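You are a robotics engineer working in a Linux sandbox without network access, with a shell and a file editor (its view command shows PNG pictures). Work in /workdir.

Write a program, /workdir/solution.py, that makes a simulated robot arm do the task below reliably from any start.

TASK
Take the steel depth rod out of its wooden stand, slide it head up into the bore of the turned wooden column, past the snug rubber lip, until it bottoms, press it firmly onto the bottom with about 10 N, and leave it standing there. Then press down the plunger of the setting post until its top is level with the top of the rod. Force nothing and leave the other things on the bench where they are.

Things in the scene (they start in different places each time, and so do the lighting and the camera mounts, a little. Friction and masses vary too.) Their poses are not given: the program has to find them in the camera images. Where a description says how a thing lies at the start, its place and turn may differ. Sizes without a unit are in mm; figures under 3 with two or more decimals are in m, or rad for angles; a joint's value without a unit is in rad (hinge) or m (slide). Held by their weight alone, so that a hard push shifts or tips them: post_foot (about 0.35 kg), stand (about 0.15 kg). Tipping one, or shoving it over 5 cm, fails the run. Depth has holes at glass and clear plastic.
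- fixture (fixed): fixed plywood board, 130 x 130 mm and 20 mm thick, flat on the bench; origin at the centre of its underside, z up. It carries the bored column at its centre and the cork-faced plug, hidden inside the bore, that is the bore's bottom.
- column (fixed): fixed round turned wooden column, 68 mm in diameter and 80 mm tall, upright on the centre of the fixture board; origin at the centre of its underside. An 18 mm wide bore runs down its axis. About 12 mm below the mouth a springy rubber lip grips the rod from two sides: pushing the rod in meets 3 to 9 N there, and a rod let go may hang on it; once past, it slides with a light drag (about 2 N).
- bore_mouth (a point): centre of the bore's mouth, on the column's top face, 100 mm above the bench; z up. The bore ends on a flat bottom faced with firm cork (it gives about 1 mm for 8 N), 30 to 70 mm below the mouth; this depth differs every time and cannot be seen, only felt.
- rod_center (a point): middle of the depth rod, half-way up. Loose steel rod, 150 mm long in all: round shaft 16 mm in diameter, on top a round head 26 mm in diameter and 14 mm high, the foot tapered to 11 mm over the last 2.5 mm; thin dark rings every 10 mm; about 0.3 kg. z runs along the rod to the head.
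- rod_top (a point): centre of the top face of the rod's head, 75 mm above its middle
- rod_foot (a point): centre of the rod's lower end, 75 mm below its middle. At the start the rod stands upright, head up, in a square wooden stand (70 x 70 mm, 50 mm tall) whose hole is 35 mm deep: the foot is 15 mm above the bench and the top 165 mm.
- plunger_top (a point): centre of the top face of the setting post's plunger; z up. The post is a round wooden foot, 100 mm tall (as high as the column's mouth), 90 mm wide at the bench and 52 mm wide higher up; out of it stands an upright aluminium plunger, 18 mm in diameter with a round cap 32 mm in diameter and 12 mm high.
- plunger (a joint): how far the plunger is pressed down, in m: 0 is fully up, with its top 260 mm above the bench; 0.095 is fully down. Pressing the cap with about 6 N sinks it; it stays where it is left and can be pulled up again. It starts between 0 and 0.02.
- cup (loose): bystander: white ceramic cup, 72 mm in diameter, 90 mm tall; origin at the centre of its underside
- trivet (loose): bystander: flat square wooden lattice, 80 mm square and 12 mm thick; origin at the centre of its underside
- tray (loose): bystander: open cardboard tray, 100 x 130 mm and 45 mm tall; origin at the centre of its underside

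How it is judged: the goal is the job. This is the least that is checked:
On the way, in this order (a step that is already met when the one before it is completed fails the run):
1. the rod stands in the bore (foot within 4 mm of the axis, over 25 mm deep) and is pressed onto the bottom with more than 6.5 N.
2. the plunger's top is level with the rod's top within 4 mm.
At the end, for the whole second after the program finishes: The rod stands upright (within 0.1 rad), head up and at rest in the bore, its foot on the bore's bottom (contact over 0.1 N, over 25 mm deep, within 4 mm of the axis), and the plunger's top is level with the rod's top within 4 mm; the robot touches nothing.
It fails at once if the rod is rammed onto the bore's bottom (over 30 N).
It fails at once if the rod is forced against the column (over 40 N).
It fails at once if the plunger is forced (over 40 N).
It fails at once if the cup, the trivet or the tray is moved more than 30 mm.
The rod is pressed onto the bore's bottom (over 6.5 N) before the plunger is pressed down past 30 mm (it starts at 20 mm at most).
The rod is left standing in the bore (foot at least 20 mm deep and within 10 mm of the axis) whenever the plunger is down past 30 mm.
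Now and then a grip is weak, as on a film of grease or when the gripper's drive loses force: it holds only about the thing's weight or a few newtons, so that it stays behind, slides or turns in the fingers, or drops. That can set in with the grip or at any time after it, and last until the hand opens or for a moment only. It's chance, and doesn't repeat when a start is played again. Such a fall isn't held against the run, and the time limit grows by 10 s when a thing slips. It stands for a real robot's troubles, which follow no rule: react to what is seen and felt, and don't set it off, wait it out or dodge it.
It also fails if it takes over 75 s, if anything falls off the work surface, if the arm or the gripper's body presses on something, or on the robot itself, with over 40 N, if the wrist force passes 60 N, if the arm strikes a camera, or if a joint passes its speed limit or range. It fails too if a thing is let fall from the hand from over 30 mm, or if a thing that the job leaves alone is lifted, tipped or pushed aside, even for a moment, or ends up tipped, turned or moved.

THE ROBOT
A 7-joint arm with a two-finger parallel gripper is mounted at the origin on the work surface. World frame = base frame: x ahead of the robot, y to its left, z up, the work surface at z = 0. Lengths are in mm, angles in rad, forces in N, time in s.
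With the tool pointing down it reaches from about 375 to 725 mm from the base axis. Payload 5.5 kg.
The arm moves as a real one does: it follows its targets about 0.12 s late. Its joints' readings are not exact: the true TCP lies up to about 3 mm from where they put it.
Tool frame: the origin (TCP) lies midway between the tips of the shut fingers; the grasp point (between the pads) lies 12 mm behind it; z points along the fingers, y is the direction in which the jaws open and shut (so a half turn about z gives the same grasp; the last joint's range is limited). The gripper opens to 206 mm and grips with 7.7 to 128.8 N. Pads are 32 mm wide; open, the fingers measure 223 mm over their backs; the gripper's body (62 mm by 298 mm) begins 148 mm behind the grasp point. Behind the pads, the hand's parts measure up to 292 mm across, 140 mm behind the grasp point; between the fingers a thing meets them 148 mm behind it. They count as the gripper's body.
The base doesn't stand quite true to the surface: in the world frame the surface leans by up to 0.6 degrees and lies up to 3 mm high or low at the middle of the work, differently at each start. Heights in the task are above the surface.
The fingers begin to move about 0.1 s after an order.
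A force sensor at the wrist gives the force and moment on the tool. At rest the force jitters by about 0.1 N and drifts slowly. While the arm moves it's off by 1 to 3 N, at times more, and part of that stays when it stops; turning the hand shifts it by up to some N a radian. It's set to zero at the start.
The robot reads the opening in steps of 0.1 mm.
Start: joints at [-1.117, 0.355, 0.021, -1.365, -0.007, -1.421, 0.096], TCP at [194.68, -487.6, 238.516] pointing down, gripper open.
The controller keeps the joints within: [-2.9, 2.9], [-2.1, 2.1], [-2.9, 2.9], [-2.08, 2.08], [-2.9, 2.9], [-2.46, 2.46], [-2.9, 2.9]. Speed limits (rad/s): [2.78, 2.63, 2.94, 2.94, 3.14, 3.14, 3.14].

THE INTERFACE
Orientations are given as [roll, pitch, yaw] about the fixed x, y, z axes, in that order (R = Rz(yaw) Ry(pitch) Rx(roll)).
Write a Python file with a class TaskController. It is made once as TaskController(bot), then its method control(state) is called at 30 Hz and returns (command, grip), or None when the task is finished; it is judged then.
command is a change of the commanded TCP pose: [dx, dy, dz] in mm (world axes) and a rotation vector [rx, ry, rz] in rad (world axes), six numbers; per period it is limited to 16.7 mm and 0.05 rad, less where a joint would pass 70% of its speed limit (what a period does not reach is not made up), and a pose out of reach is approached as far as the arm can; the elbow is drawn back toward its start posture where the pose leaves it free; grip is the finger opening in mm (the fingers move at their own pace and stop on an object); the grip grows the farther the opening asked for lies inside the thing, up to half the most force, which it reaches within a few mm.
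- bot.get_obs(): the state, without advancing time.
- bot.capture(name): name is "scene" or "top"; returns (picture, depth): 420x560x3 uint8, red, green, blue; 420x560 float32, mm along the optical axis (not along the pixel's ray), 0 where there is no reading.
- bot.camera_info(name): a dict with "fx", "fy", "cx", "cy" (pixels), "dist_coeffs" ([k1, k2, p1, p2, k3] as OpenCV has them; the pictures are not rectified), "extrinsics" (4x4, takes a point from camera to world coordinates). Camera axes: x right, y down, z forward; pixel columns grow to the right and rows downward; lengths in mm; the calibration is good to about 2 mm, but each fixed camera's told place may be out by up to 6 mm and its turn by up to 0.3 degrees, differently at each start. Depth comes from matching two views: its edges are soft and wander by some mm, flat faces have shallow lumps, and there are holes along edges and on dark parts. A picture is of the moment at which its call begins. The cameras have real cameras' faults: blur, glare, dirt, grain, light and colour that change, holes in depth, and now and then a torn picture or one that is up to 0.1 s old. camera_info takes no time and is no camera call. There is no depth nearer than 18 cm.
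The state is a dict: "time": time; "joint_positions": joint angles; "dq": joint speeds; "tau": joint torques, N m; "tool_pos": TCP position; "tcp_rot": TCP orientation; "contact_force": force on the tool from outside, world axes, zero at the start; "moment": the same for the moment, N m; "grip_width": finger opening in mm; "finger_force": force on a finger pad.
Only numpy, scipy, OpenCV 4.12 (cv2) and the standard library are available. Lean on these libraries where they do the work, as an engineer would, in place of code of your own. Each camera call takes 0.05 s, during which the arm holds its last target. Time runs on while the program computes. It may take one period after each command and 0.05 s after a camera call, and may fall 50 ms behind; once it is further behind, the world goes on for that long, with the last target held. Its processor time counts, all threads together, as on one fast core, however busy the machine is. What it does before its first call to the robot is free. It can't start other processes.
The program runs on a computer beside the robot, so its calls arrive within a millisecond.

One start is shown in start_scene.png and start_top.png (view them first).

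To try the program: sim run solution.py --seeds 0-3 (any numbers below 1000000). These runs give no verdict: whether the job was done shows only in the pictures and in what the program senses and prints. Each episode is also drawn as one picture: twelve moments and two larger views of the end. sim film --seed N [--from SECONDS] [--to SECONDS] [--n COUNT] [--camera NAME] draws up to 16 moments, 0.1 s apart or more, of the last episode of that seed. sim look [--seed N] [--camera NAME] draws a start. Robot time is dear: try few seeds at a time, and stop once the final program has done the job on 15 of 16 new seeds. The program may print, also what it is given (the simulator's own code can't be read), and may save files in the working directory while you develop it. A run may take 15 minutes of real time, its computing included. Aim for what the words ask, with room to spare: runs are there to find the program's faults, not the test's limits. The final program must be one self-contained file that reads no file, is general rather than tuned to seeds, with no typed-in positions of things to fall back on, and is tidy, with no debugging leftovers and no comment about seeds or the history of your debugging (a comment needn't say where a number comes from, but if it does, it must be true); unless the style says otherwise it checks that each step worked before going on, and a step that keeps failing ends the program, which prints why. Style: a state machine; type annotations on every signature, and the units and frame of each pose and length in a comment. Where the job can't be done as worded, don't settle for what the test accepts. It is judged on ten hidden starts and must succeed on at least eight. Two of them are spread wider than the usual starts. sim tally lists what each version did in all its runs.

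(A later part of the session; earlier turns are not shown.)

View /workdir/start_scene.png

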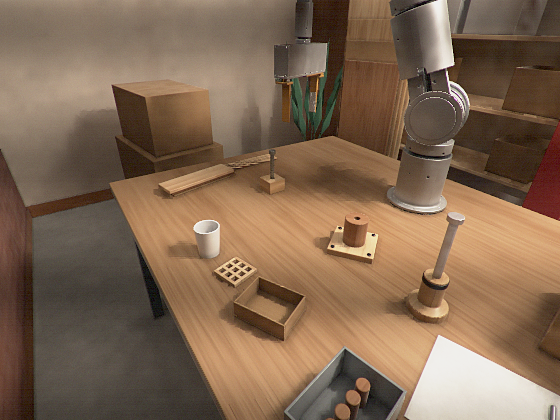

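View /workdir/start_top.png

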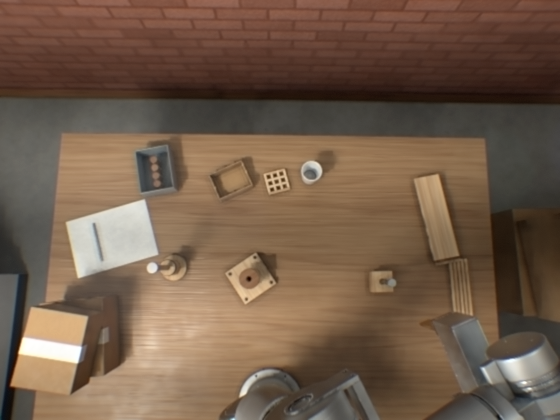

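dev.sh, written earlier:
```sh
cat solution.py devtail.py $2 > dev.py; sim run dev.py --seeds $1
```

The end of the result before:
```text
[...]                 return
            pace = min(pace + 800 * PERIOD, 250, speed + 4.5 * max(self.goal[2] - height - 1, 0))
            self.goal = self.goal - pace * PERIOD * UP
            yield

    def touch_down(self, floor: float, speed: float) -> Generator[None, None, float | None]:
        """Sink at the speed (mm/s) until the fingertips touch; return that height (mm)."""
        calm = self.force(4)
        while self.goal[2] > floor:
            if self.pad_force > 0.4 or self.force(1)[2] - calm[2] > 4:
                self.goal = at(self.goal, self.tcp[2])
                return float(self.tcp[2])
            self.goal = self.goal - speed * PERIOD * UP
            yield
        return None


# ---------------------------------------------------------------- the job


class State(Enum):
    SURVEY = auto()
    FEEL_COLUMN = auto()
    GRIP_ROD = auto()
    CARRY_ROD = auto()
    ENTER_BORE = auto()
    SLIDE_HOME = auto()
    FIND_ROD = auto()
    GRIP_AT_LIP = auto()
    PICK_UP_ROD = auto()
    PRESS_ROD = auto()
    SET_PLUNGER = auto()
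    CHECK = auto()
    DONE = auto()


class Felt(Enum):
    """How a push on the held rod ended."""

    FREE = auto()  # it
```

```bash
cd /workdir && tail -c +28900 solution.py; ls -t pics | head; cat dev.sh; cat devtail.py
```

```bash
cd /workdir && ls pics/*1015*; sim tally | tail -30
```

```text
ONE = auto()


class Felt(Enum):
    """How a push on the held rod ended."""

    FREE = auto()  # it went all the way
    STOP = auto()  # it met something firm
    SLIDING = auto()  # the fingers slid along it
    EMPTY = auto()  # it left the fingers


Step = Generator[None, None, State]  # a state's work; returns the next state


class TaskController:
    """The state machine: each state does one step, checks it and names the next state."""

    def __init__(self, bot: Any) -> None:
        self.bot = bot
        self.arm = Arm(bot.get_obs())
        self.state = State.SURVEY
        self.visits: Counter[State] = Counter()
        self.cameras: list[Camera] = []  # the oblique one first
        self.column = self.stand = self.post = np.zeros(3)  # mm, places on the bench
        self.foot = np.zeros(3)  # mm, from the TCP to the held rod's foot
        self.plumb = Rotation.identity()  # tool orientation in which the held rod hangs plumb
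        self.hanging = np.zeros(3)  # N, wrist force with the rod hanging free
        self.rod_top = 0.0  # mm, height of the top of the rod in the bore; 0 while unknown
        self.head = np.zeros(3)  # mm, where that top was last seen
        self.misses = 0  # of the bore, with the present grip
        self.home, self.home_turn = self.arm.goal, self.arm.goal_turn  # mm; leaves both views clear
        self.job = self.run()

    def control(self, state: dict[str, Any]) -> tuple[Array, float] | None:
        """One control period: the step (mm, rad; base frame) and opening (mm), or None at the end."""
        self.arm.read(state)
        try:
            next(self.job)
        except StopIteration:
            return None
        except Failure as failure:
            print(f"Stopped in {self.state.name}: {failure}")
            return None
        return self.arm.command()

    def run(self) -> Motion:
        """Run the states until the job is done or one of them keeps failing."""
        while self.state is not State.DONE:
            self.visits[self.state] += 1
            if self.visits[self.state] > MAX_VISITS:
                raise Failure(f"the step did not work in {MAX_VISITS} tries")
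            step: Callable[[], Step] = getattr(self, self.state.name.lower())
            self.state = yield from step()

    def holding(self) -> bool:
        """Whether the rod's head is between the pads."""
        return max(self.arm.pad_forces) > 0.2

    def survey(self) -> Step:
        """Find the bench's surface, the post, the rod and the column."""
        yield
        self.cameras = [Camera(self.bot, name) for name in ("scene", "top")]
        column = find(self.cameras, COLUMN)
        if column is None:
            print("The column is not to be seen")
            return State.SURVEY
        # The cameras disagree by some mm: shift them until they agree on the column.
        seen = [fit_edges([c], fit_depth([c], column, COLUMN), column_outlines) for c in self.cameras]
        self.column = np.mean(seen, axis=0)
        for camera, place in zip(self.cameras, seen):
            camera.eye = camera.eye + self.column - place
        post, stand = find(self.cameras, POST), find(self.cameras, ROD_IN_STAND)
        if post is None or stand is None:
            print(f"The {'post' if post is None else 'rod'} is not to be seen")
            return State.SURVEY
        self.post = fit_edges(self.cameras, post, post_outlines)
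        self.stand = fit_edges(self.cameras, stand, stand_outlines)
        to_base = levelling(np.mean([camera.slope for camera in self.cameras], axis=0)).inv()
        self.arm.place_bench(to_base, -to_base.apply(self.column)[2] * UP)
        return State.FEEL_COLUMN

    def feel_column(self) -> Step:
        """Touch the column's top and two of its sides, and correct the cameras by the result."""
        arm, seen = self.arm, self.column
        # The hand is wide enough to reach the plunger, so the jaws are set askew to the post.
        square_on = bearing(self.column)
        middle = square_on + fold(bearing(self.post - self.column) + np.pi / 2 - square_on)
        yaws = sorted((middle - np.pi / 4, middle + np.pi / 4), key=lambda yaw: abs(yaw - square_on))
        arm.opening = 30.0
        yield from arm.travel(self.column, pointing_down(yaws[0]))
        yield from arm.approach(MOUTH_Z + 7, 4.0)
        top = yield from arm.touch_down(MOUTH_Z - 12, 4.0)
        if top is None:
            print("The column's top was not felt")
            yield from arm.glide(at(arm.goal, TRAVEL_Z), pointing_down(square_on))
            return State.FEEL_COLUMN
        arm.place_bench(arm.to_base, arm.origin + (top - MOUTH_Z) * UP)
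        arm.goal = arm.goal + 1.5 * UP
        for yaw in yaws:
            yield from arm.glide(at(self.column, MOUTH_Z + (6 if yaw == yaws[0] else 18)))
            arm.opening = 2 * COLUMN_RADIUS + 32
            yield from arm.glide(arm.goal, pointing_down(yaw))
            yield from arm.set_opening(arm.opening)
            yield from arm.glide(at(self.column, MOUTH_Z - 9))
            self.column = yield from self.pinch_column(heading(yaw + np.pi / 2))
        yield from arm.glide(at(arm.goal, MOUTH_Z + 20))
        shift = self.column - seen
        for camera in self.cameras:
            camera.eye = camera.eye + shift
        self.stand, self.post = self.stand + shift, self.post + shift
        return State.GRIP_ROD

    def pinch_column(self, jaw: Array) -> Generator[None, None, Array]:
        """Close along `jaw` until a pad touches the column; return its corrected place (mm)."""
        arm = self.arm
        arm.opening = 2 * COLUMN_RADIUS + 22
        yield from arm.wait(0.2)
        calm = arm.force(3)
        while arm.pad_force < 0.8:
            if arm.opening < 2 * COLUMN_RADIUS - 6:
                raise Failure("the column is not between the fingers")
            arm.opening -= 16 * PERIOD
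            yield
        slack = arm.width / 2 - COLUMN_RADIUS  # mm between the TCP and the column's axis
        centre = arm.tcp @ jaw
        arm.opening = 2 * COLUMN_RADIUS + 32
        yield
        centre += np.sign((arm.force() - calm) @ jaw) * slack
        yield from arm.wait(0.15)
        return self.column + (centre - self.column @ jaw) * jaw

    def grip_rod(self) -> Step:
        """Grip the head of the rod in its stand, and try the grip by bearing down on it."""
        arm = self.arm
        grip = at(self.stand, ROD_TOP_IN_STAND_Z - GRIP_DEPTH)
        arm.opening = RELEASE_OPENING + 10
        if np.linalg.norm((arm.goal - grip)[:2]) > 5:
            turn = pointing_down(bearing(grip) + np.clip(self.facing_yaw() - bearing(grip), -0.9, 0.9))
            yield from self.cross(grip, turn, ROD_TOP_IN_STAND_Z + 25)
        yield from arm.set_opening(arm.opening)
        yield from arm.glide(grip + UP, speed=200)
        yield from arm.set_opening(2 * HEAD_RADIUS + 12)
        yield from self.close_on_head()
        if not self.holding():
            print("The fingers closed beside the rod")
            return State.FIND_ROD
        if (yield from self.push(3.0, ROD_WEIGHT + 5, arm.tcp[2] - 3)) is not Felt.STOP:
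            print("The grip is weak; gripping again")
            return State.GRIP_ROD
        self.note_grip(ROD_LENGTH - GRIP_DEPTH)
        return State.CARRY_ROD

    def close_on_head(self) -> Motion:
        """Grip the head of the standing rod, noting the wrist force while the hand is still empty."""
        yield from self.arm.close_to(2 * HEAD_RADIUS + 2, settle=0.0)
        self.hanging = self.arm.force(4) - ROD_WEIGHT * UP
        yield from self.arm.close_to(GRIP_OPENING)

    def note_grip(self, length: float) -> None:
        """Start afresh with a rod whose foot hangs the length (mm) straight below the TCP."""
        self.foot, self.misses = -length * UP, 0

    def facing_yaw(self, swing: float = 0.0) -> float:
        """Tool yaw (rad) at the column with a pad toward the oblique camera, less the swing (rad)."""
        square_on = bearing(self.column)
        facing = fold(bearing(self.cameras[0].sideways(self.column)) - square_on)
        return square_on + facing - np.sign(facing) * swing

    def cross(self, goal: Array, turn: Rotation, height: float) -> Motion:
        """Travel to over the goal (mm) at a height (mm) too low to pass over the post."""
        start, way = self.arm.goal * [1, 1, 0], (goal - self.arm.goal) * [1, 1, 0]
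        share = (self.post - start) @ way / max(way @ way, 1.0)
        if 0 < share < 1 and np.linalg.norm(start + share * way - self.post) < 80:
            inside = self.post - 130 * heading(bearing(self.post))
            yield from self.arm.travel(inside, pointing_down(bearing(inside)), height)
        yield from self.arm.travel(goal, turn, height)

    def carry_rod(self) -> Step:
        """Bring the rod over the bore, and see how it hangs in the hand."""
        arm = self.arm
        # High enough to clear the column however far the rod slides down.
        height = MOUTH_Z + max(ROD_LENGTH + 3, 25 - self.foot[2])
        yield from arm.glide(at(arm.goal, height))
        sightings: list[Sighting] = []
        # The pads centre the rod between them, so one look is enough unless it has missed the bore.
        for swing in (1.5, 0.0) if self.misses else (0.0,):
            if self.holding():
                yield from self.cross(self.column, pointing_down(self.facing_yaw(swing)), height)
            if not self.holding():
                print("The rod has slipped out of the fingers")
                return State.FIND_ROD
            before = arm.tcp
            self.cameras[0].shoot()
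            arm.read(self.bot.get_obs())
            sighting = sight_held_rod(self.cameras[0], (before + arm.tcp) / 2, arm.turn)
            if sighting and sighting.length > -self.foot[2] - 20:  # it can only have slid down
                sightings.append(sighting)
            yield
        foot, direction = held_rod_pose(sightings, -self.foot[2])
        self.hanging = arm.force(4)
        if abs(direction[0]) > 0.1:
            print("The rod hangs askew; straightening it")
            yield from self.straighten(foot, direction)
            return State.CARRY_ROD
        self.plumb = arm.goal_turn * Rotation.align_vectors([UP], [direction])[0]
        self.foot = self.plumb.apply(foot)
        return State.ENTER_BORE

    def straighten(self, foot: Array, direction: Array) -> Motion:
        """Turn the rod between the pads by leading its foot against the column's side.

        The foot (mm) and the direction from head to foot are in the tool frame.
        """
        arm = self.arm
        head = foot - (ROD_LENGTH - 7) * direction  # mm, tool frame
        pad = arm.goal_turn.apply([1, 0, 0])
        beside = self.column - np.sign(direction[0]) * (COLUMN_RADIUS + SHAFT_RADIUS) * pad  # mm
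        start = beside - (foot[0] + np.sign(direction[0]) * 10) * pad  # mm, TCP with the foot clear
        height = MOUTH_Z - 12 + foot[2]
        yield from arm.glide(at(start, arm.goal[2]))
        yield from arm.glide(at(start, height))
        yield from arm.glide(at(beside - head[0] * pad, height), speed=70)
        yield from arm.wait(0.1)
        yield from arm.glide(arm.goal - np.sign(direction[0]) * 8 * pad)
        self.note_grip(ROD_LENGTH - 7 + head[2])

    def push(self, speed: float, limit: float, floor: float) -> Generator[None, None, Felt]:
        """Lower the held rod at the speed (mm/s) until the TCP is at the floor (mm).

        It gives way to side forces, and ends early when the upward force passes the limit (N)
        or when a force above the rod's weight lasts without growing: then the fingers slide.
        """
        arm = self.arm
        free_at = arm.tcp[2]  # mm, where the rod last moved freely
        while free_at > floor:
            force = arm.force() - self.hanging
            if not self.holding():
                return Felt.EMPTY
            if force[2] < ROD_WEIGHT + 1.3:
                free_at = arm.tcp[2]
            if force[2] > limit or free_at - arm.tcp[2] > SLIDE_LENGTH:
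                arm.goal = at(arm.goal, arm.tcp[2])
                return Felt.STOP if force[2] > limit else Felt.SLIDING
            side = force * [1, 1, 0]
            side *= max(1 - 0.7 / max(np.linalg.norm(side), 1e-6), 0.0)
            arm.goal = arm.goal + (np.clip(0.8 * side, -4, 4) - speed * UP) * PERIOD
            yield
        return Felt.FREE

    def enter_bore(self) -> Step:
        """Feel for the mouth with the rod's foot; after two misses, also round about its place."""
        arm = self.arm
        pad, jaw = self.plumb.apply([[1, 0, 0], [0, 1, 0]])
        for offset in [0 * pad] + ([4 * pad, -4 * pad, 4 * jaw, -4 * jaw] if self.misses > 1 else []):
            entry = at(self.column + offset, MOUTH_Z) - self.foot  # mm, TCP with the foot at the mouth
            yield from arm.glide(at(entry, min(arm.goal[2], entry[2] + 35)), self.plumb)
            yield from arm.approach(entry[2] + 3, 5.0)
            if abs(arm.force(4) - self.hanging)[2] < 1.5:
                self.hanging = arm.force(4)
            felt = yield from self.push(5.0, 6.5, entry[2] - 2)
            if felt is Felt.FREE:  # from here on it may already be the lip that resists
                felt = yield from self.push(5.0, LIP_FORCE_MAX + 4, entry[2] - 6)
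            if felt is Felt.FREE:
                return State.SLIDE_HOME
            if felt is Felt.EMPTY:
                print("The rod has slipped out of the fingers")
                return State.FIND_ROD
            yield from arm.glide(arm.goal + 12 * UP)
        print("The rod's foot missed the bore")
        self.misses += 1
        return State.CARRY_ROD

    def slide_home(self) -> Step:
        """Push the rod past the lip until it meets the bottom."""
        arm = self.arm
        entry = MOUTH_Z - self.foot[2]  # mm, the TCP's height with the foot at the mouth
        felt = yield from self.push(10.0, 2 * LIP_FORCE_MAX + 2, entry - BORE_DEPTH_MIN + 6)
        if felt is Felt.FREE:
            floor = max(entry - BORE_DEPTH_MAX - 6, MOUTH_Z + 4)
            felt = yield from self.push(10.0, LIP_FORCE_MAX, floor)
        if felt is Felt.SLIDING:
            print("The rod slides in the fingers; gripping again")
            yield from arm.set_opening(2 * HEAD_RADIUS + 8)
            yield from self.close_on_head()
            self.foot = self.foot + (SLIDE_LENGTH + 1) * UP
            return State.SLIDE_HOME
        self.rod_top = arm.tcp[2] + self.foot[2] + ROD_LENGTH if felt is Felt.STOP else 0.0
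        yield from arm.wait(0.1)
        return State.FIND_ROD

    def find_rod(self) -> Step:
        """Let go, rise clear, and see where the rod is."""
        arm, camera = self.arm, self.cameras[0]
        yield from arm.set_opening(RELEASE_OPENING)
        yield from arm.glide(at(arm.goal, TRAVEL_Z + 5))
        yield from arm.wait(0.15)
        camera.shoot()
        yield
        top = camera.top_of(self.column, 60, PLUNGER_UP_Z - 5)
        if top is not None and top[2] > MOUTH_Z + 50:
            self.head = top
            self.rod_top = max(self.rod_top, top[2])  # felt or seen: the higher is the safer
            deep = MOUTH_Z + ROD_LENGTH - top[2] > BORE_DEPTH_MIN - 7
            upright = np.linalg.norm((top - self.column)[:2]) < 20
            return State.PRESS_ROD if deep and upright else State.GRIP_AT_LIP
        if camera.depth_fit(ROD_IN_STAND, grid(self.stand, 6, 2)).max() > 0.55:
            return State.GRIP_ROD
        return State.PICK_UP_ROD

    def grip_at_lip(self) -> Step:
        """Grip the rod where it hangs on the lip, and bring its head over the bore."""
        arm = self.arm
        lean = (self.head - self.column) * [1, 1, 0]
        across = fold(bearing(lean) - bearing(self.column)) if np.linalg.norm(lean) > 8 else 0.0
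        arm.opening = RELEASE_OPENING + 20
        yield from arm.travel(self.head, pointing_down(bearing(self.column) + across), arm.goal[2])
        yield from arm.glide(self.head - 45 * UP, speed=150)
        yield from arm.set_opening(2 * HEAD_RADIUS + 16)
        yield from self.close_on_head()
        if not self.holding():
            print("The fingers closed beside the rod")
            return State.FIND_ROD
        self.note_grip(ROD_LENGTH - 45)
        if self.head[2] > MOUTH_Z + ROD_LENGTH - 8:  # it stands on the column, beside the mouth
            return State.CARRY_ROD
        yield from arm.glide(at(self.column, arm.goal[2] + 1), speed=40)
        return State.SLIDE_HOME

    def pick_up_rod(self) -> Step:
        """Grip a fallen rod's head lightly, and swing the rod upright about its foot."""
        arm = self.arm
        yield from arm.glide(at(arm.goal, TRAVEL_Z))
        yield from arm.glide(at(self.home, TRAVEL_Z), self.home_turn)
        yield from arm.wait(0.15)
        for camera in self.cameras:
            camera.shoot()
        stand = find(self.cameras, ROD_IN_STAND)
        if stand is not None and np.linalg.norm(stand - self.stand) < 50:
            self.stand = fit_edges(self.cameras, stand, stand_outlines)
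            return State.GRIP_ROD
        lies = find_lying_rod(self.cameras)
        yield
        for foot, top in lies:
            if (yield from self.grip_lying_head(foot, top)):
                yield from self.swing_upright(foot, top)
                return State.CARRY_ROD
            yield from arm.set_opening(2 * HEAD_RADIUS + 14)
        print("The fallen rod was not " + ("gripped" if lies else "found"))
        return State.PICK_UP_ROD

    def grip_lying_head(self, foot: Array, top: Array) -> Generator[None, None, bool]:
        """Close lightly on the head of a rod lying from foot to top (mm); return whether it is held."""
        arm = self.arm
        along = (top - foot) / np.linalg.norm(top - foot)
        jaw = heading(bearing(along) + np.pi / 2)
        points = np.vstack([camera.cloud() for camera in self.cameras])
        for inset in (10, 19):  # mm from the top face: the second keeps off what the head has met
            grip = top - inset * along - (HEAD_RADIUS - 1.5) * UP  # mm, TCP
            around, from_post = points - grip, grip - self.post  # mm
            under_fingers = (abs(around @ along) < PAD_HALF_WIDTH) & (abs(around @ jaw) < 28)
            fingers_blocked = (around[under_fingers, 2] > 36).sum() > 8
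            hand_blocked = abs(from_post @ jaw) < HAND_HALF_LENGTH + 25 and -60 < from_post @ along < 110
            if fingers_blocked or hand_blocked:
                continue
            arm.opening = 2 * HEAD_RADIUS + 14
            if np.linalg.norm((arm.goal - grip)[:2]) > 15:
                yaw = bearing(grip) + fold(bearing(along) - bearing(grip))
                yield from arm.travel(grip, pointing_down(yaw))
            else:
                yield from arm.glide(at(grip, arm.goal[2]))
            yield from arm.approach(grip[2] + 26, 7.0)
            if (yield from arm.touch_down(grip[2] - 1, 7.0)) is not None:
                if arm.tcp[2] > grip[2] + 9:
                    yield from arm.glide(arm.goal + 12 * UP)
                    continue
                arm.goal = arm.goal + UP
            yield from arm.close_to(2 * HEAD_RADIUS - 0.2)
            for _ in range(round(0.5 / PERIOD)):
                arm.trim_grip(PIVOT_FORCE)
                yield
            return arm.pad_force > 1
        raise Failure("there is no room for the hand where the rod has fallen")

    def swing_upright(self, foot: Array, top: Array) -> Motion:
        """Lead the lightly held head in an arc over the foot (mm), then grip it firmly."""
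        arm = self.arm
        along = (top - foot) / np.linalg.norm(top - foot)
        hinge = heading(bearing(along) - np.pi / 2)
        start, pivot, head = arm.goal, foot - SHAFT_RADIUS * UP, top - 7 * along  # mm
        for time in np.linspace(0, 1, round(2 / PERIOD)):
            share = time * time * (3 - 2 * time)
            swing = Rotation.from_rotvec(hinge * share * np.arccos(along[2]))
            # The arc ends a little low, which keeps the foot pressed to the bench.
            arm.goal = start + pivot + swing.apply(head - pivot) - head - 6 * share**3 * UP
            arm.trim_grip(PIVOT_FORCE)
            yield
        yield from arm.close_to(GRIP_OPENING)
        self.note_grip(arm.tcp[2] - pivot[2])

    def press_rod(self) -> Step:
        """Press the rod onto the bottom with the shut fingertips, and measure its top."""
        arm = self.arm
        expected, self.rod_top = self.rod_top, 0.0  # mm; unknown again until it is pressed
        arm.opening = 0.0
        yaw = bearing(arm.goal_turn.apply([1, 0, 0]))
        yield from arm.glide(at(self.column, expected + 30), pointing_down(yaw))
        yield from arm.set_opening(0.0)
        yield from arm.approach(expected + 6, 7.0)
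        calm = arm.force(4) - 2 * arm.pad_force * UP  # less what the two fingertips already bear
        if (yield from arm.touch_down(self.head[2] - 12, 7.0)) is None:
            print("The rod's top was not felt")
            return State.FIND_ROD
        held = 0.0  # s for which the force has been right
        for _ in range(round(6 / PERIOD)):
            lack = PRESS_FORCE - (arm.force() - calm)[2]
            arm.goal = arm.goal - 0.35 * lack * PERIOD * UP
            held = held + PERIOD if abs(lack) < 1.2 else 0.0
            if held > 0.4:
                break
            yield
        else:
            print("The rod does not stand firm")
            return State.FIND_ROD
        top = arm.tcp[2] + CORK_RECOVERY
        yield from arm.glide(at(arm.goal, top + 2.5), speed=8)
        depth = MOUTH_Z + ROD_LENGTH - top
        if not BORE_DEPTH_MIN - 4 < depth < BORE_DEPTH_MAX + 4:
            print(f"The rod stops {depth:.0f} mm deep, where the bottom cannot be")
            return State.FIND_ROD
        print(f"The rod is pressed home with {PRESS_FORCE - lack:.1f} N, {depth:.1f} mm deep")
        self.rod_top = top
        return State.SET_PLUNGER

    def set_plunger(self) -> Step:
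        """Press the plunger down with the shut fingertips to the height of the rod's top."""
        arm = self.arm
        yield from arm.travel(self.post, pointing_down(bearing(self.post)), PLUNGER_UP_Z + 12)
        calm = arm.force(4)
        while True:
            # When the tool leans, the fingertips' edge lies lower than the TCP.
            left = arm.tcp[2] - PAD_HALF_WIDTH * arm.lean().magnitude() - self.rod_top  # mm
            if left < 0.25:
                break
            if np.linalg.norm(arm.force() - calm) > 20 or arm.goal[2] < self.rod_top - 8:
                print("The plunger does not give way")
                arm.goal = at(arm.goal, arm.tcp[2])
                return State.SET_PLUNGER
            arm.goal = arm.goal - np.clip(2 * left, 3, 25) * PERIOD * UP
            yield
        if arm.pad_force < 0.4:
            raise Failure("the plunger's cap is not under the fingertips")
        arm.goal = at(arm.goal, arm.tcp[2])
        return State.CHECK

    def check(self) -> Step:
        """Rise clear and see that the rod stands and that the plunger has stayed down."""
        arm, camera = self.arm, self.cameras[0]
        yield from arm.glide(at(arm.goal, self.rod_top + 50))
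        yield from arm.wait(0.2)
        camera.shoot()
        yield
        rod, cap = (camera.top_of(place, 22, self.rod_top + 35) for place in (self.column, self.post))
        if rod is None or cap is None or max(abs(top[2] - self.rod_top) for top in (rod, cap)) > 10:
            raise Failure("the camera does not bear out that the two tops are level")
        print(f"Done: set to {self.rod_top:.1f} mm; rod seen at {rod[2]:.0f}, plunger at {cap[2]:.0f} mm")
        return State.DONE
film_69_1015.png
film_69_1014.png
film_69_1013.png
film_69_1012.png
film_69_1011.png
film_69_1010.png
film_69_1009.png
film_69_1008.png
film_61_1007.png
film_61_1006.png
cat solution.py devtail.py $2 > dev.py; sim run dev.py --seeds $1

import pickle as _pk, time as _t, os as _os
_Base=TaskController
class _Bot:
    def __init__(s,b,o): s.b=b; s.o=o
    def get_obs(s): return s.b.get_obs()
    def camera_info(s,n): return s.b.camera_info(n)
    def capture(s,n):
        r=s.b.capture(n); _pk.dump(dict(cap=n,img=(r[0],r[1].astype(np.float16)),t=s.b.get_obs()['time'],info=s.b.camera_info(n)),s.o.f); return r
class TaskController(_Base):
    def __init__(s,bot):
        e=bot.camera_info('scene')['extrinsics']
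        s.name='/workdir/data/r%d.log'%(_t.time_ns()//1000%10**10); s.f=open(s.name,'wb'); print(s.name)
        super().__init__(_Bot(bot,s)); s.last=None; s.line=[]
        np.set_printoptions(precision=1,suppress=True)
    def control(s,st):
        r=super().control(st); a=s.arm
        if s.state!=s.last:
            x=''
            if s.state.name=='FEEL_COLUMN': x=f'post {s.post} stand {s.stand} col {s.column} slopes {[np.degrees(c.slope).round(2).tolist() for c in s.cameras]}'; s.c0=s.column
            if s.state.name=='GRIP_ROD': x=f'col corr {s.column-s.c0}'
            if s.state.name=='ENTER_BORE': x=f'foot {s.foot} tilt {np.degrees((s.plumb*a.goal_turn.inv()).magnitude()):.1f} grip {a.pad_force:.1f} {a.width}'
            if s.state.name=='SLIDE_HOME': x=f'foot-col {a.tcp+s.foot-s.column}'
            if s.state.name in('PRESS_ROD','SET_PLUNGER'): x=f'top {s.rod_top:.1f} {s.head}'
            if s.state.name=='DONE': x=str([s.cameras[0].top_of(p,22,s.rod_top+35) for p in (s.column,s.post)])
            if s.state.name=='FIND_ROD': x=f'tcp {a.tcp} tcp-col {a.tcp-s.column}'
            print(f"{st['time']:.1f} {s.state.name} {x}"); s.last=s.state
        _pk.dump(dict(st,state=s.state.name,goal=a.goal.copy(),tcp=a.tcp,op=a.opening,cams=[(c.axes,c.eye) for c in s.cameras],col=s.column,post=s.post,stand=s.stand),s.f); s.f.flush()
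        return r
    def check(s):
        nxt=yield from super().check()
        a=s.arm
        if SHOULDER and a.state['time']<55:
            yield from a.set_opening(52); yield from a.glide(at(s.post,150),speed=200); yield from a.set_opening(42)
            yield from a.approach(106,4.); z=yield from a.touch_down(90,4.); print('Shoulder (100 expected)',z)
            yield from a.set_opening(52); yield from a.glide(at(s.post,250))
        return nxt
SHOULDER=False
```

```text
pics/film_69_1015.png
versions 1-13: 27 runs
version 14, dev.py: 3 runs, on seeds 2-4; peak wrist force 55 N, highest fall 157 mm, largest shift of a thing to be left alone 9 mm
version 15, dev.py: 3 runs, on seeds 3-5; peak wrist force 27 N, highest fall 112 mm, largest shift of a thing to be left alone 10 mm
version 16, dev.py: 4 runs, on seeds 6-9; peak wrist force 20 N, highest fall 121 mm, largest shift of a thing to be left alone 29 mm
version 17, dev.py: 1 runs, on seeds 1; peak wrist force 9 N, highest fall 1 mm, largest shift of a thing to be left alone 5 mm
version 18, dev.py: 2 runs, on seeds 9-10; peak wrist force 22 N, highest fall 121 mm, largest shift of a thing to be left alone 14 mm
version 19, dev.py: 1 runs, on seeds 1; peak wrist force 10 N, highest fall 0 mm, largest shift of a thing to be left alone 6 mm
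version 20, dev.py: 1 runs, on seeds 1; peak wrist force 9 N, highest fall 2 mm, largest shift of a thing to be left alone 5 mm
version 21, dev.py: 4 runs, on seeds 8-11; peak wrist force 19 N, highest fall 121 mm, largest shift of a thing to be left alone 24 mm
version 22, dev.py: 4 runs, on seeds 12-15; peak wrist force 36 N, highest fall 1 mm, largest shift of a thing to be left alone 6 mm
version 23, dev.py: 1 runs, on seeds 15; peak wrist force 9 N, highest fall 0 mm, largest shift of a thing to be left alone 2 mm
version 24, dev.py: 2 runs, on seeds 1,12; peak wrist force 12 N, highest fall 0 mm, largest shift of a thing to be left alone 5 mm
version 25, solution.py as it stands: 16 runs, on seeds 1000-1015; peak wrist force 16 N, highest fall 0 mm, largest shift of a thing to be left alone 7 mm
```

View /workdir/pics/film_69_1015.png

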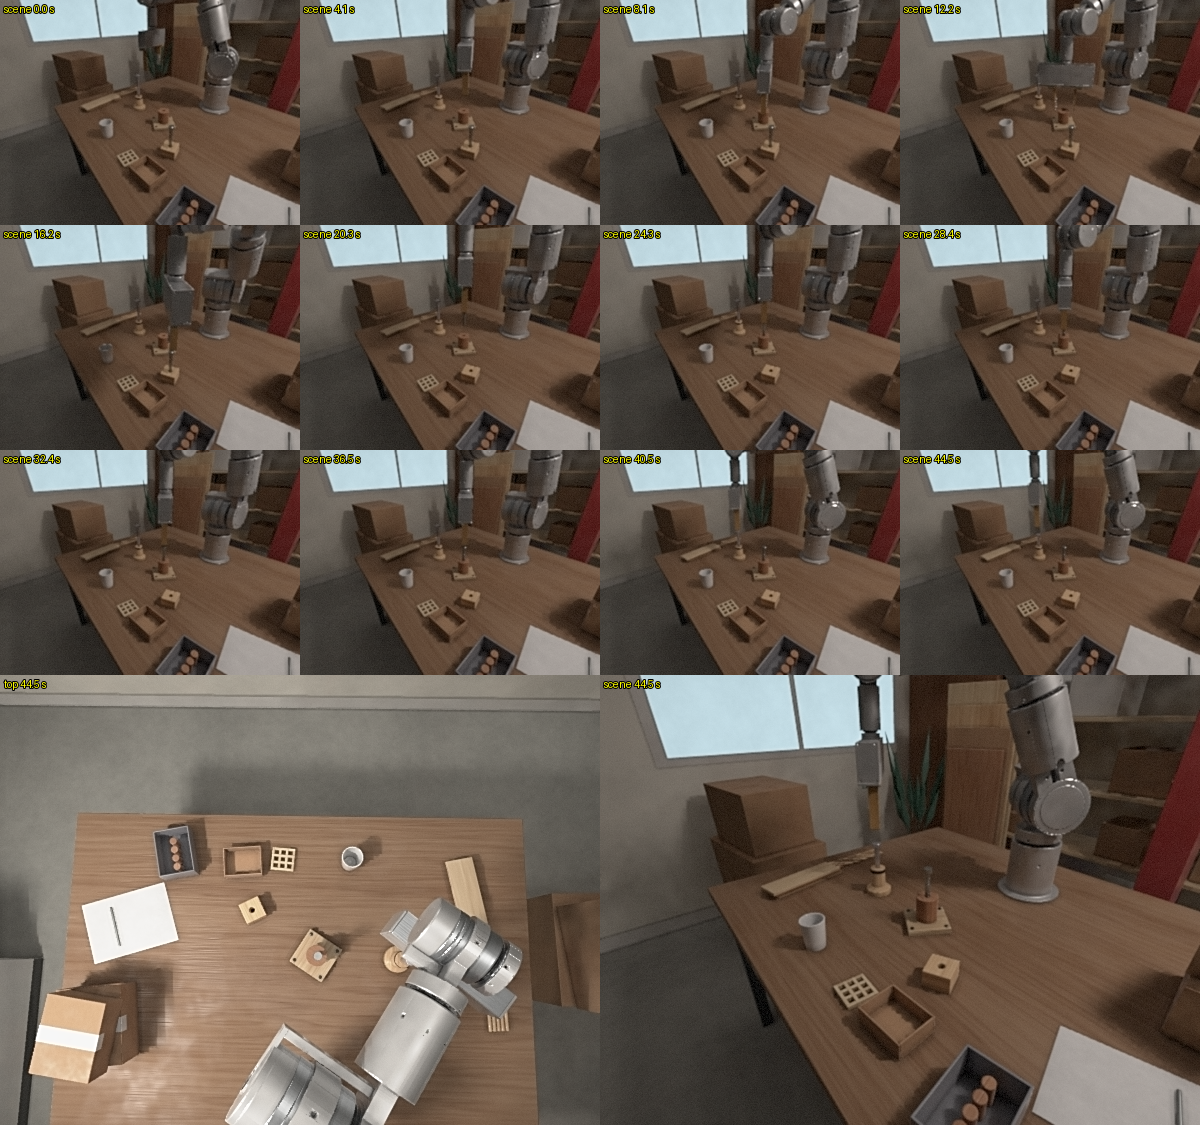

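```bash
cd /workdir && sim film --seed 1015 --from 43 --to 44.5 --n 1 --camera scene; sim film --seed 1015 --from 0 --to 44.5 --n 2 --camera top; sim --help 2>&1 | head -30; ls -t data | head -8; ls -t pics | head -4; python3 -c "
import cv2,glob,os
for f in sorted(glob.glob('pics/*'),key=os.path.getmtime)[-3:]: print(f,cv2.imread(f).shape)"
```

```text
picture: /workdir/pics/part_3_1015.png
picture: /workdir/pics/part_4_1015.png
usage: sim [-h] {run,look,film,tally} ...

positional arguments:
  {run,look,film,tally}

options:
  -h, --help            show this help message and exit
r8148757758.log
r8069516831.log
r7985224908.log
r7712865006.log
r7713407978.log
r7712898050.log
r7712797212.log
r7593646723.log
part_4_1015.png
part_3_1015.png
film_69_1015.png
film_69_1014.png
pics/film_69_1015.png (1125, 1200, 3)
pics/part_3_1015.png (450, 1200, 3)
pics/part_4_1015.png (450, 1200, 3)
```

View /workdir/pics/part_3_1015.png

View /workdir/pics/part_4_1015.png

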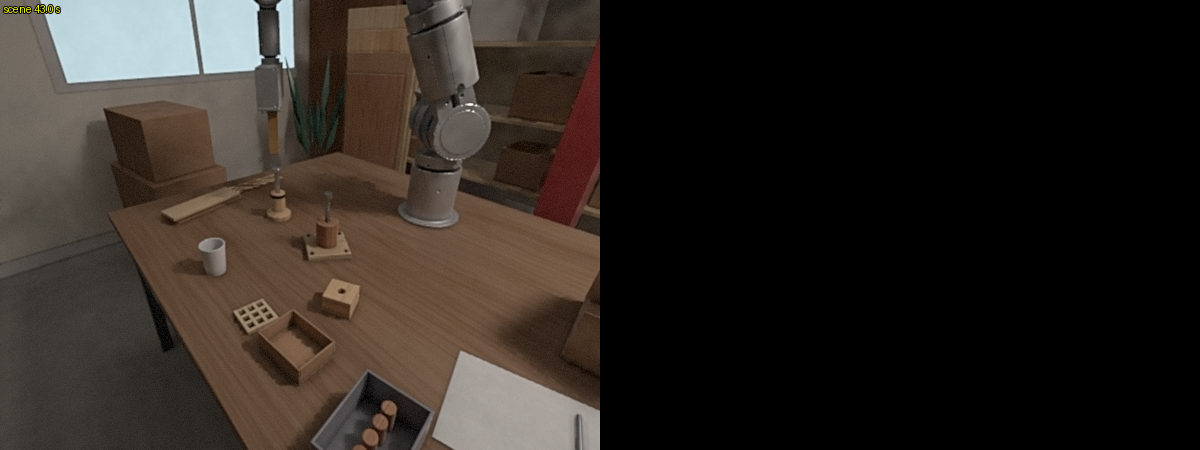

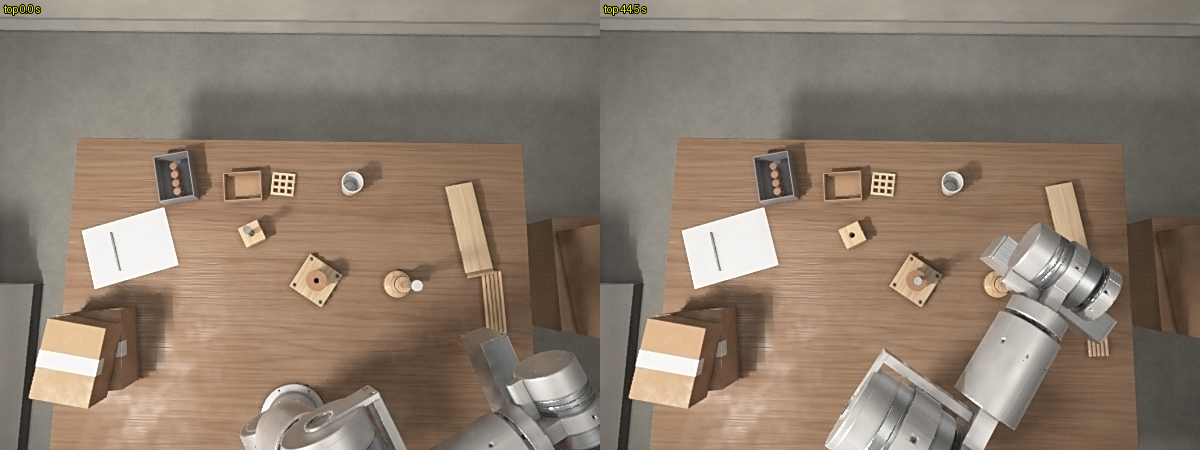

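```bash
cd /workdir && python3 -c "
import cv2,numpy as np
im=cv2.imread('pics/part_4_1015.png'); a,b=im[:,:600],im[:,600:]
out=[]
for (x,y) in [(252,233),(397,283),(283,184),(243,186),(352,183)]:
    out.append(np.vstack([cv2.resize(i[y-30:y+30,x-30:x+30],None,fx=4,fy=4,interpolation=cv2.INTER_CUBIC) for i in (a,b)]))
cv2.imwrite('pics/z.png',np.hstack(out))
"; sim film --seed 1015 --from 14 --to 19 --n 16 --camera scene
```

View /workdir/pics/z.png

```text
picture: /workdir/pics/part_5_1015.png
```

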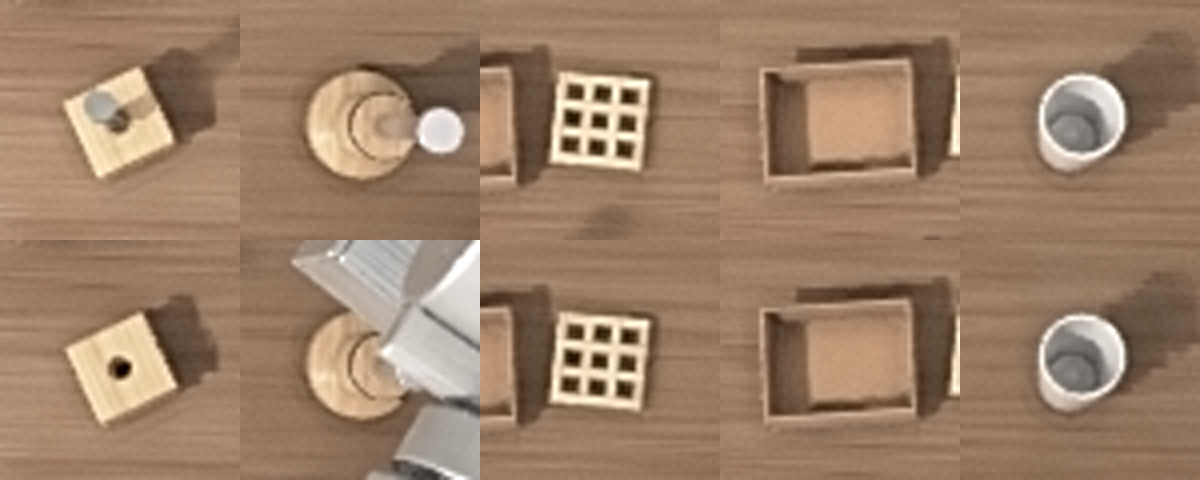

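```bash
cd /workdir && python3 -c "
import cv2,numpy as np
o=[]
for s,f in ((1015,'pics/film_69_1015.png'),(1009,'pics/film_69_1009.png'),(1011,'pics/film_69_1011.png')):
    im=cv2.imread(f)[675:,600:]
    o.append(cv2.resize(im[120:300,230:380] if s==1015 else im[90:390,170:420],(450,540),interpolation=cv2.INTER_CUBIC))
cv2.imwrite('pics/z.png',cv2.convertScaleAbs(np.hstack(o),alpha=1.4))
"; python3 -m pyflakes solution.py; grep -nE "seed[^=]|open\(|pickle" solution.py
```

View /workdir/pics/z.png

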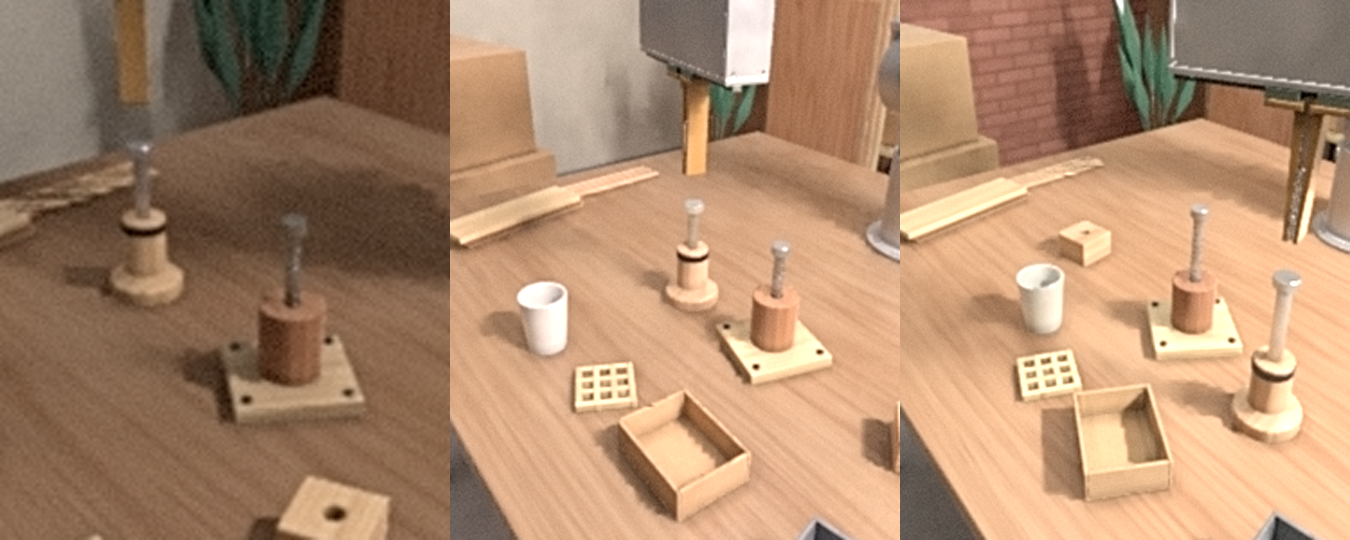

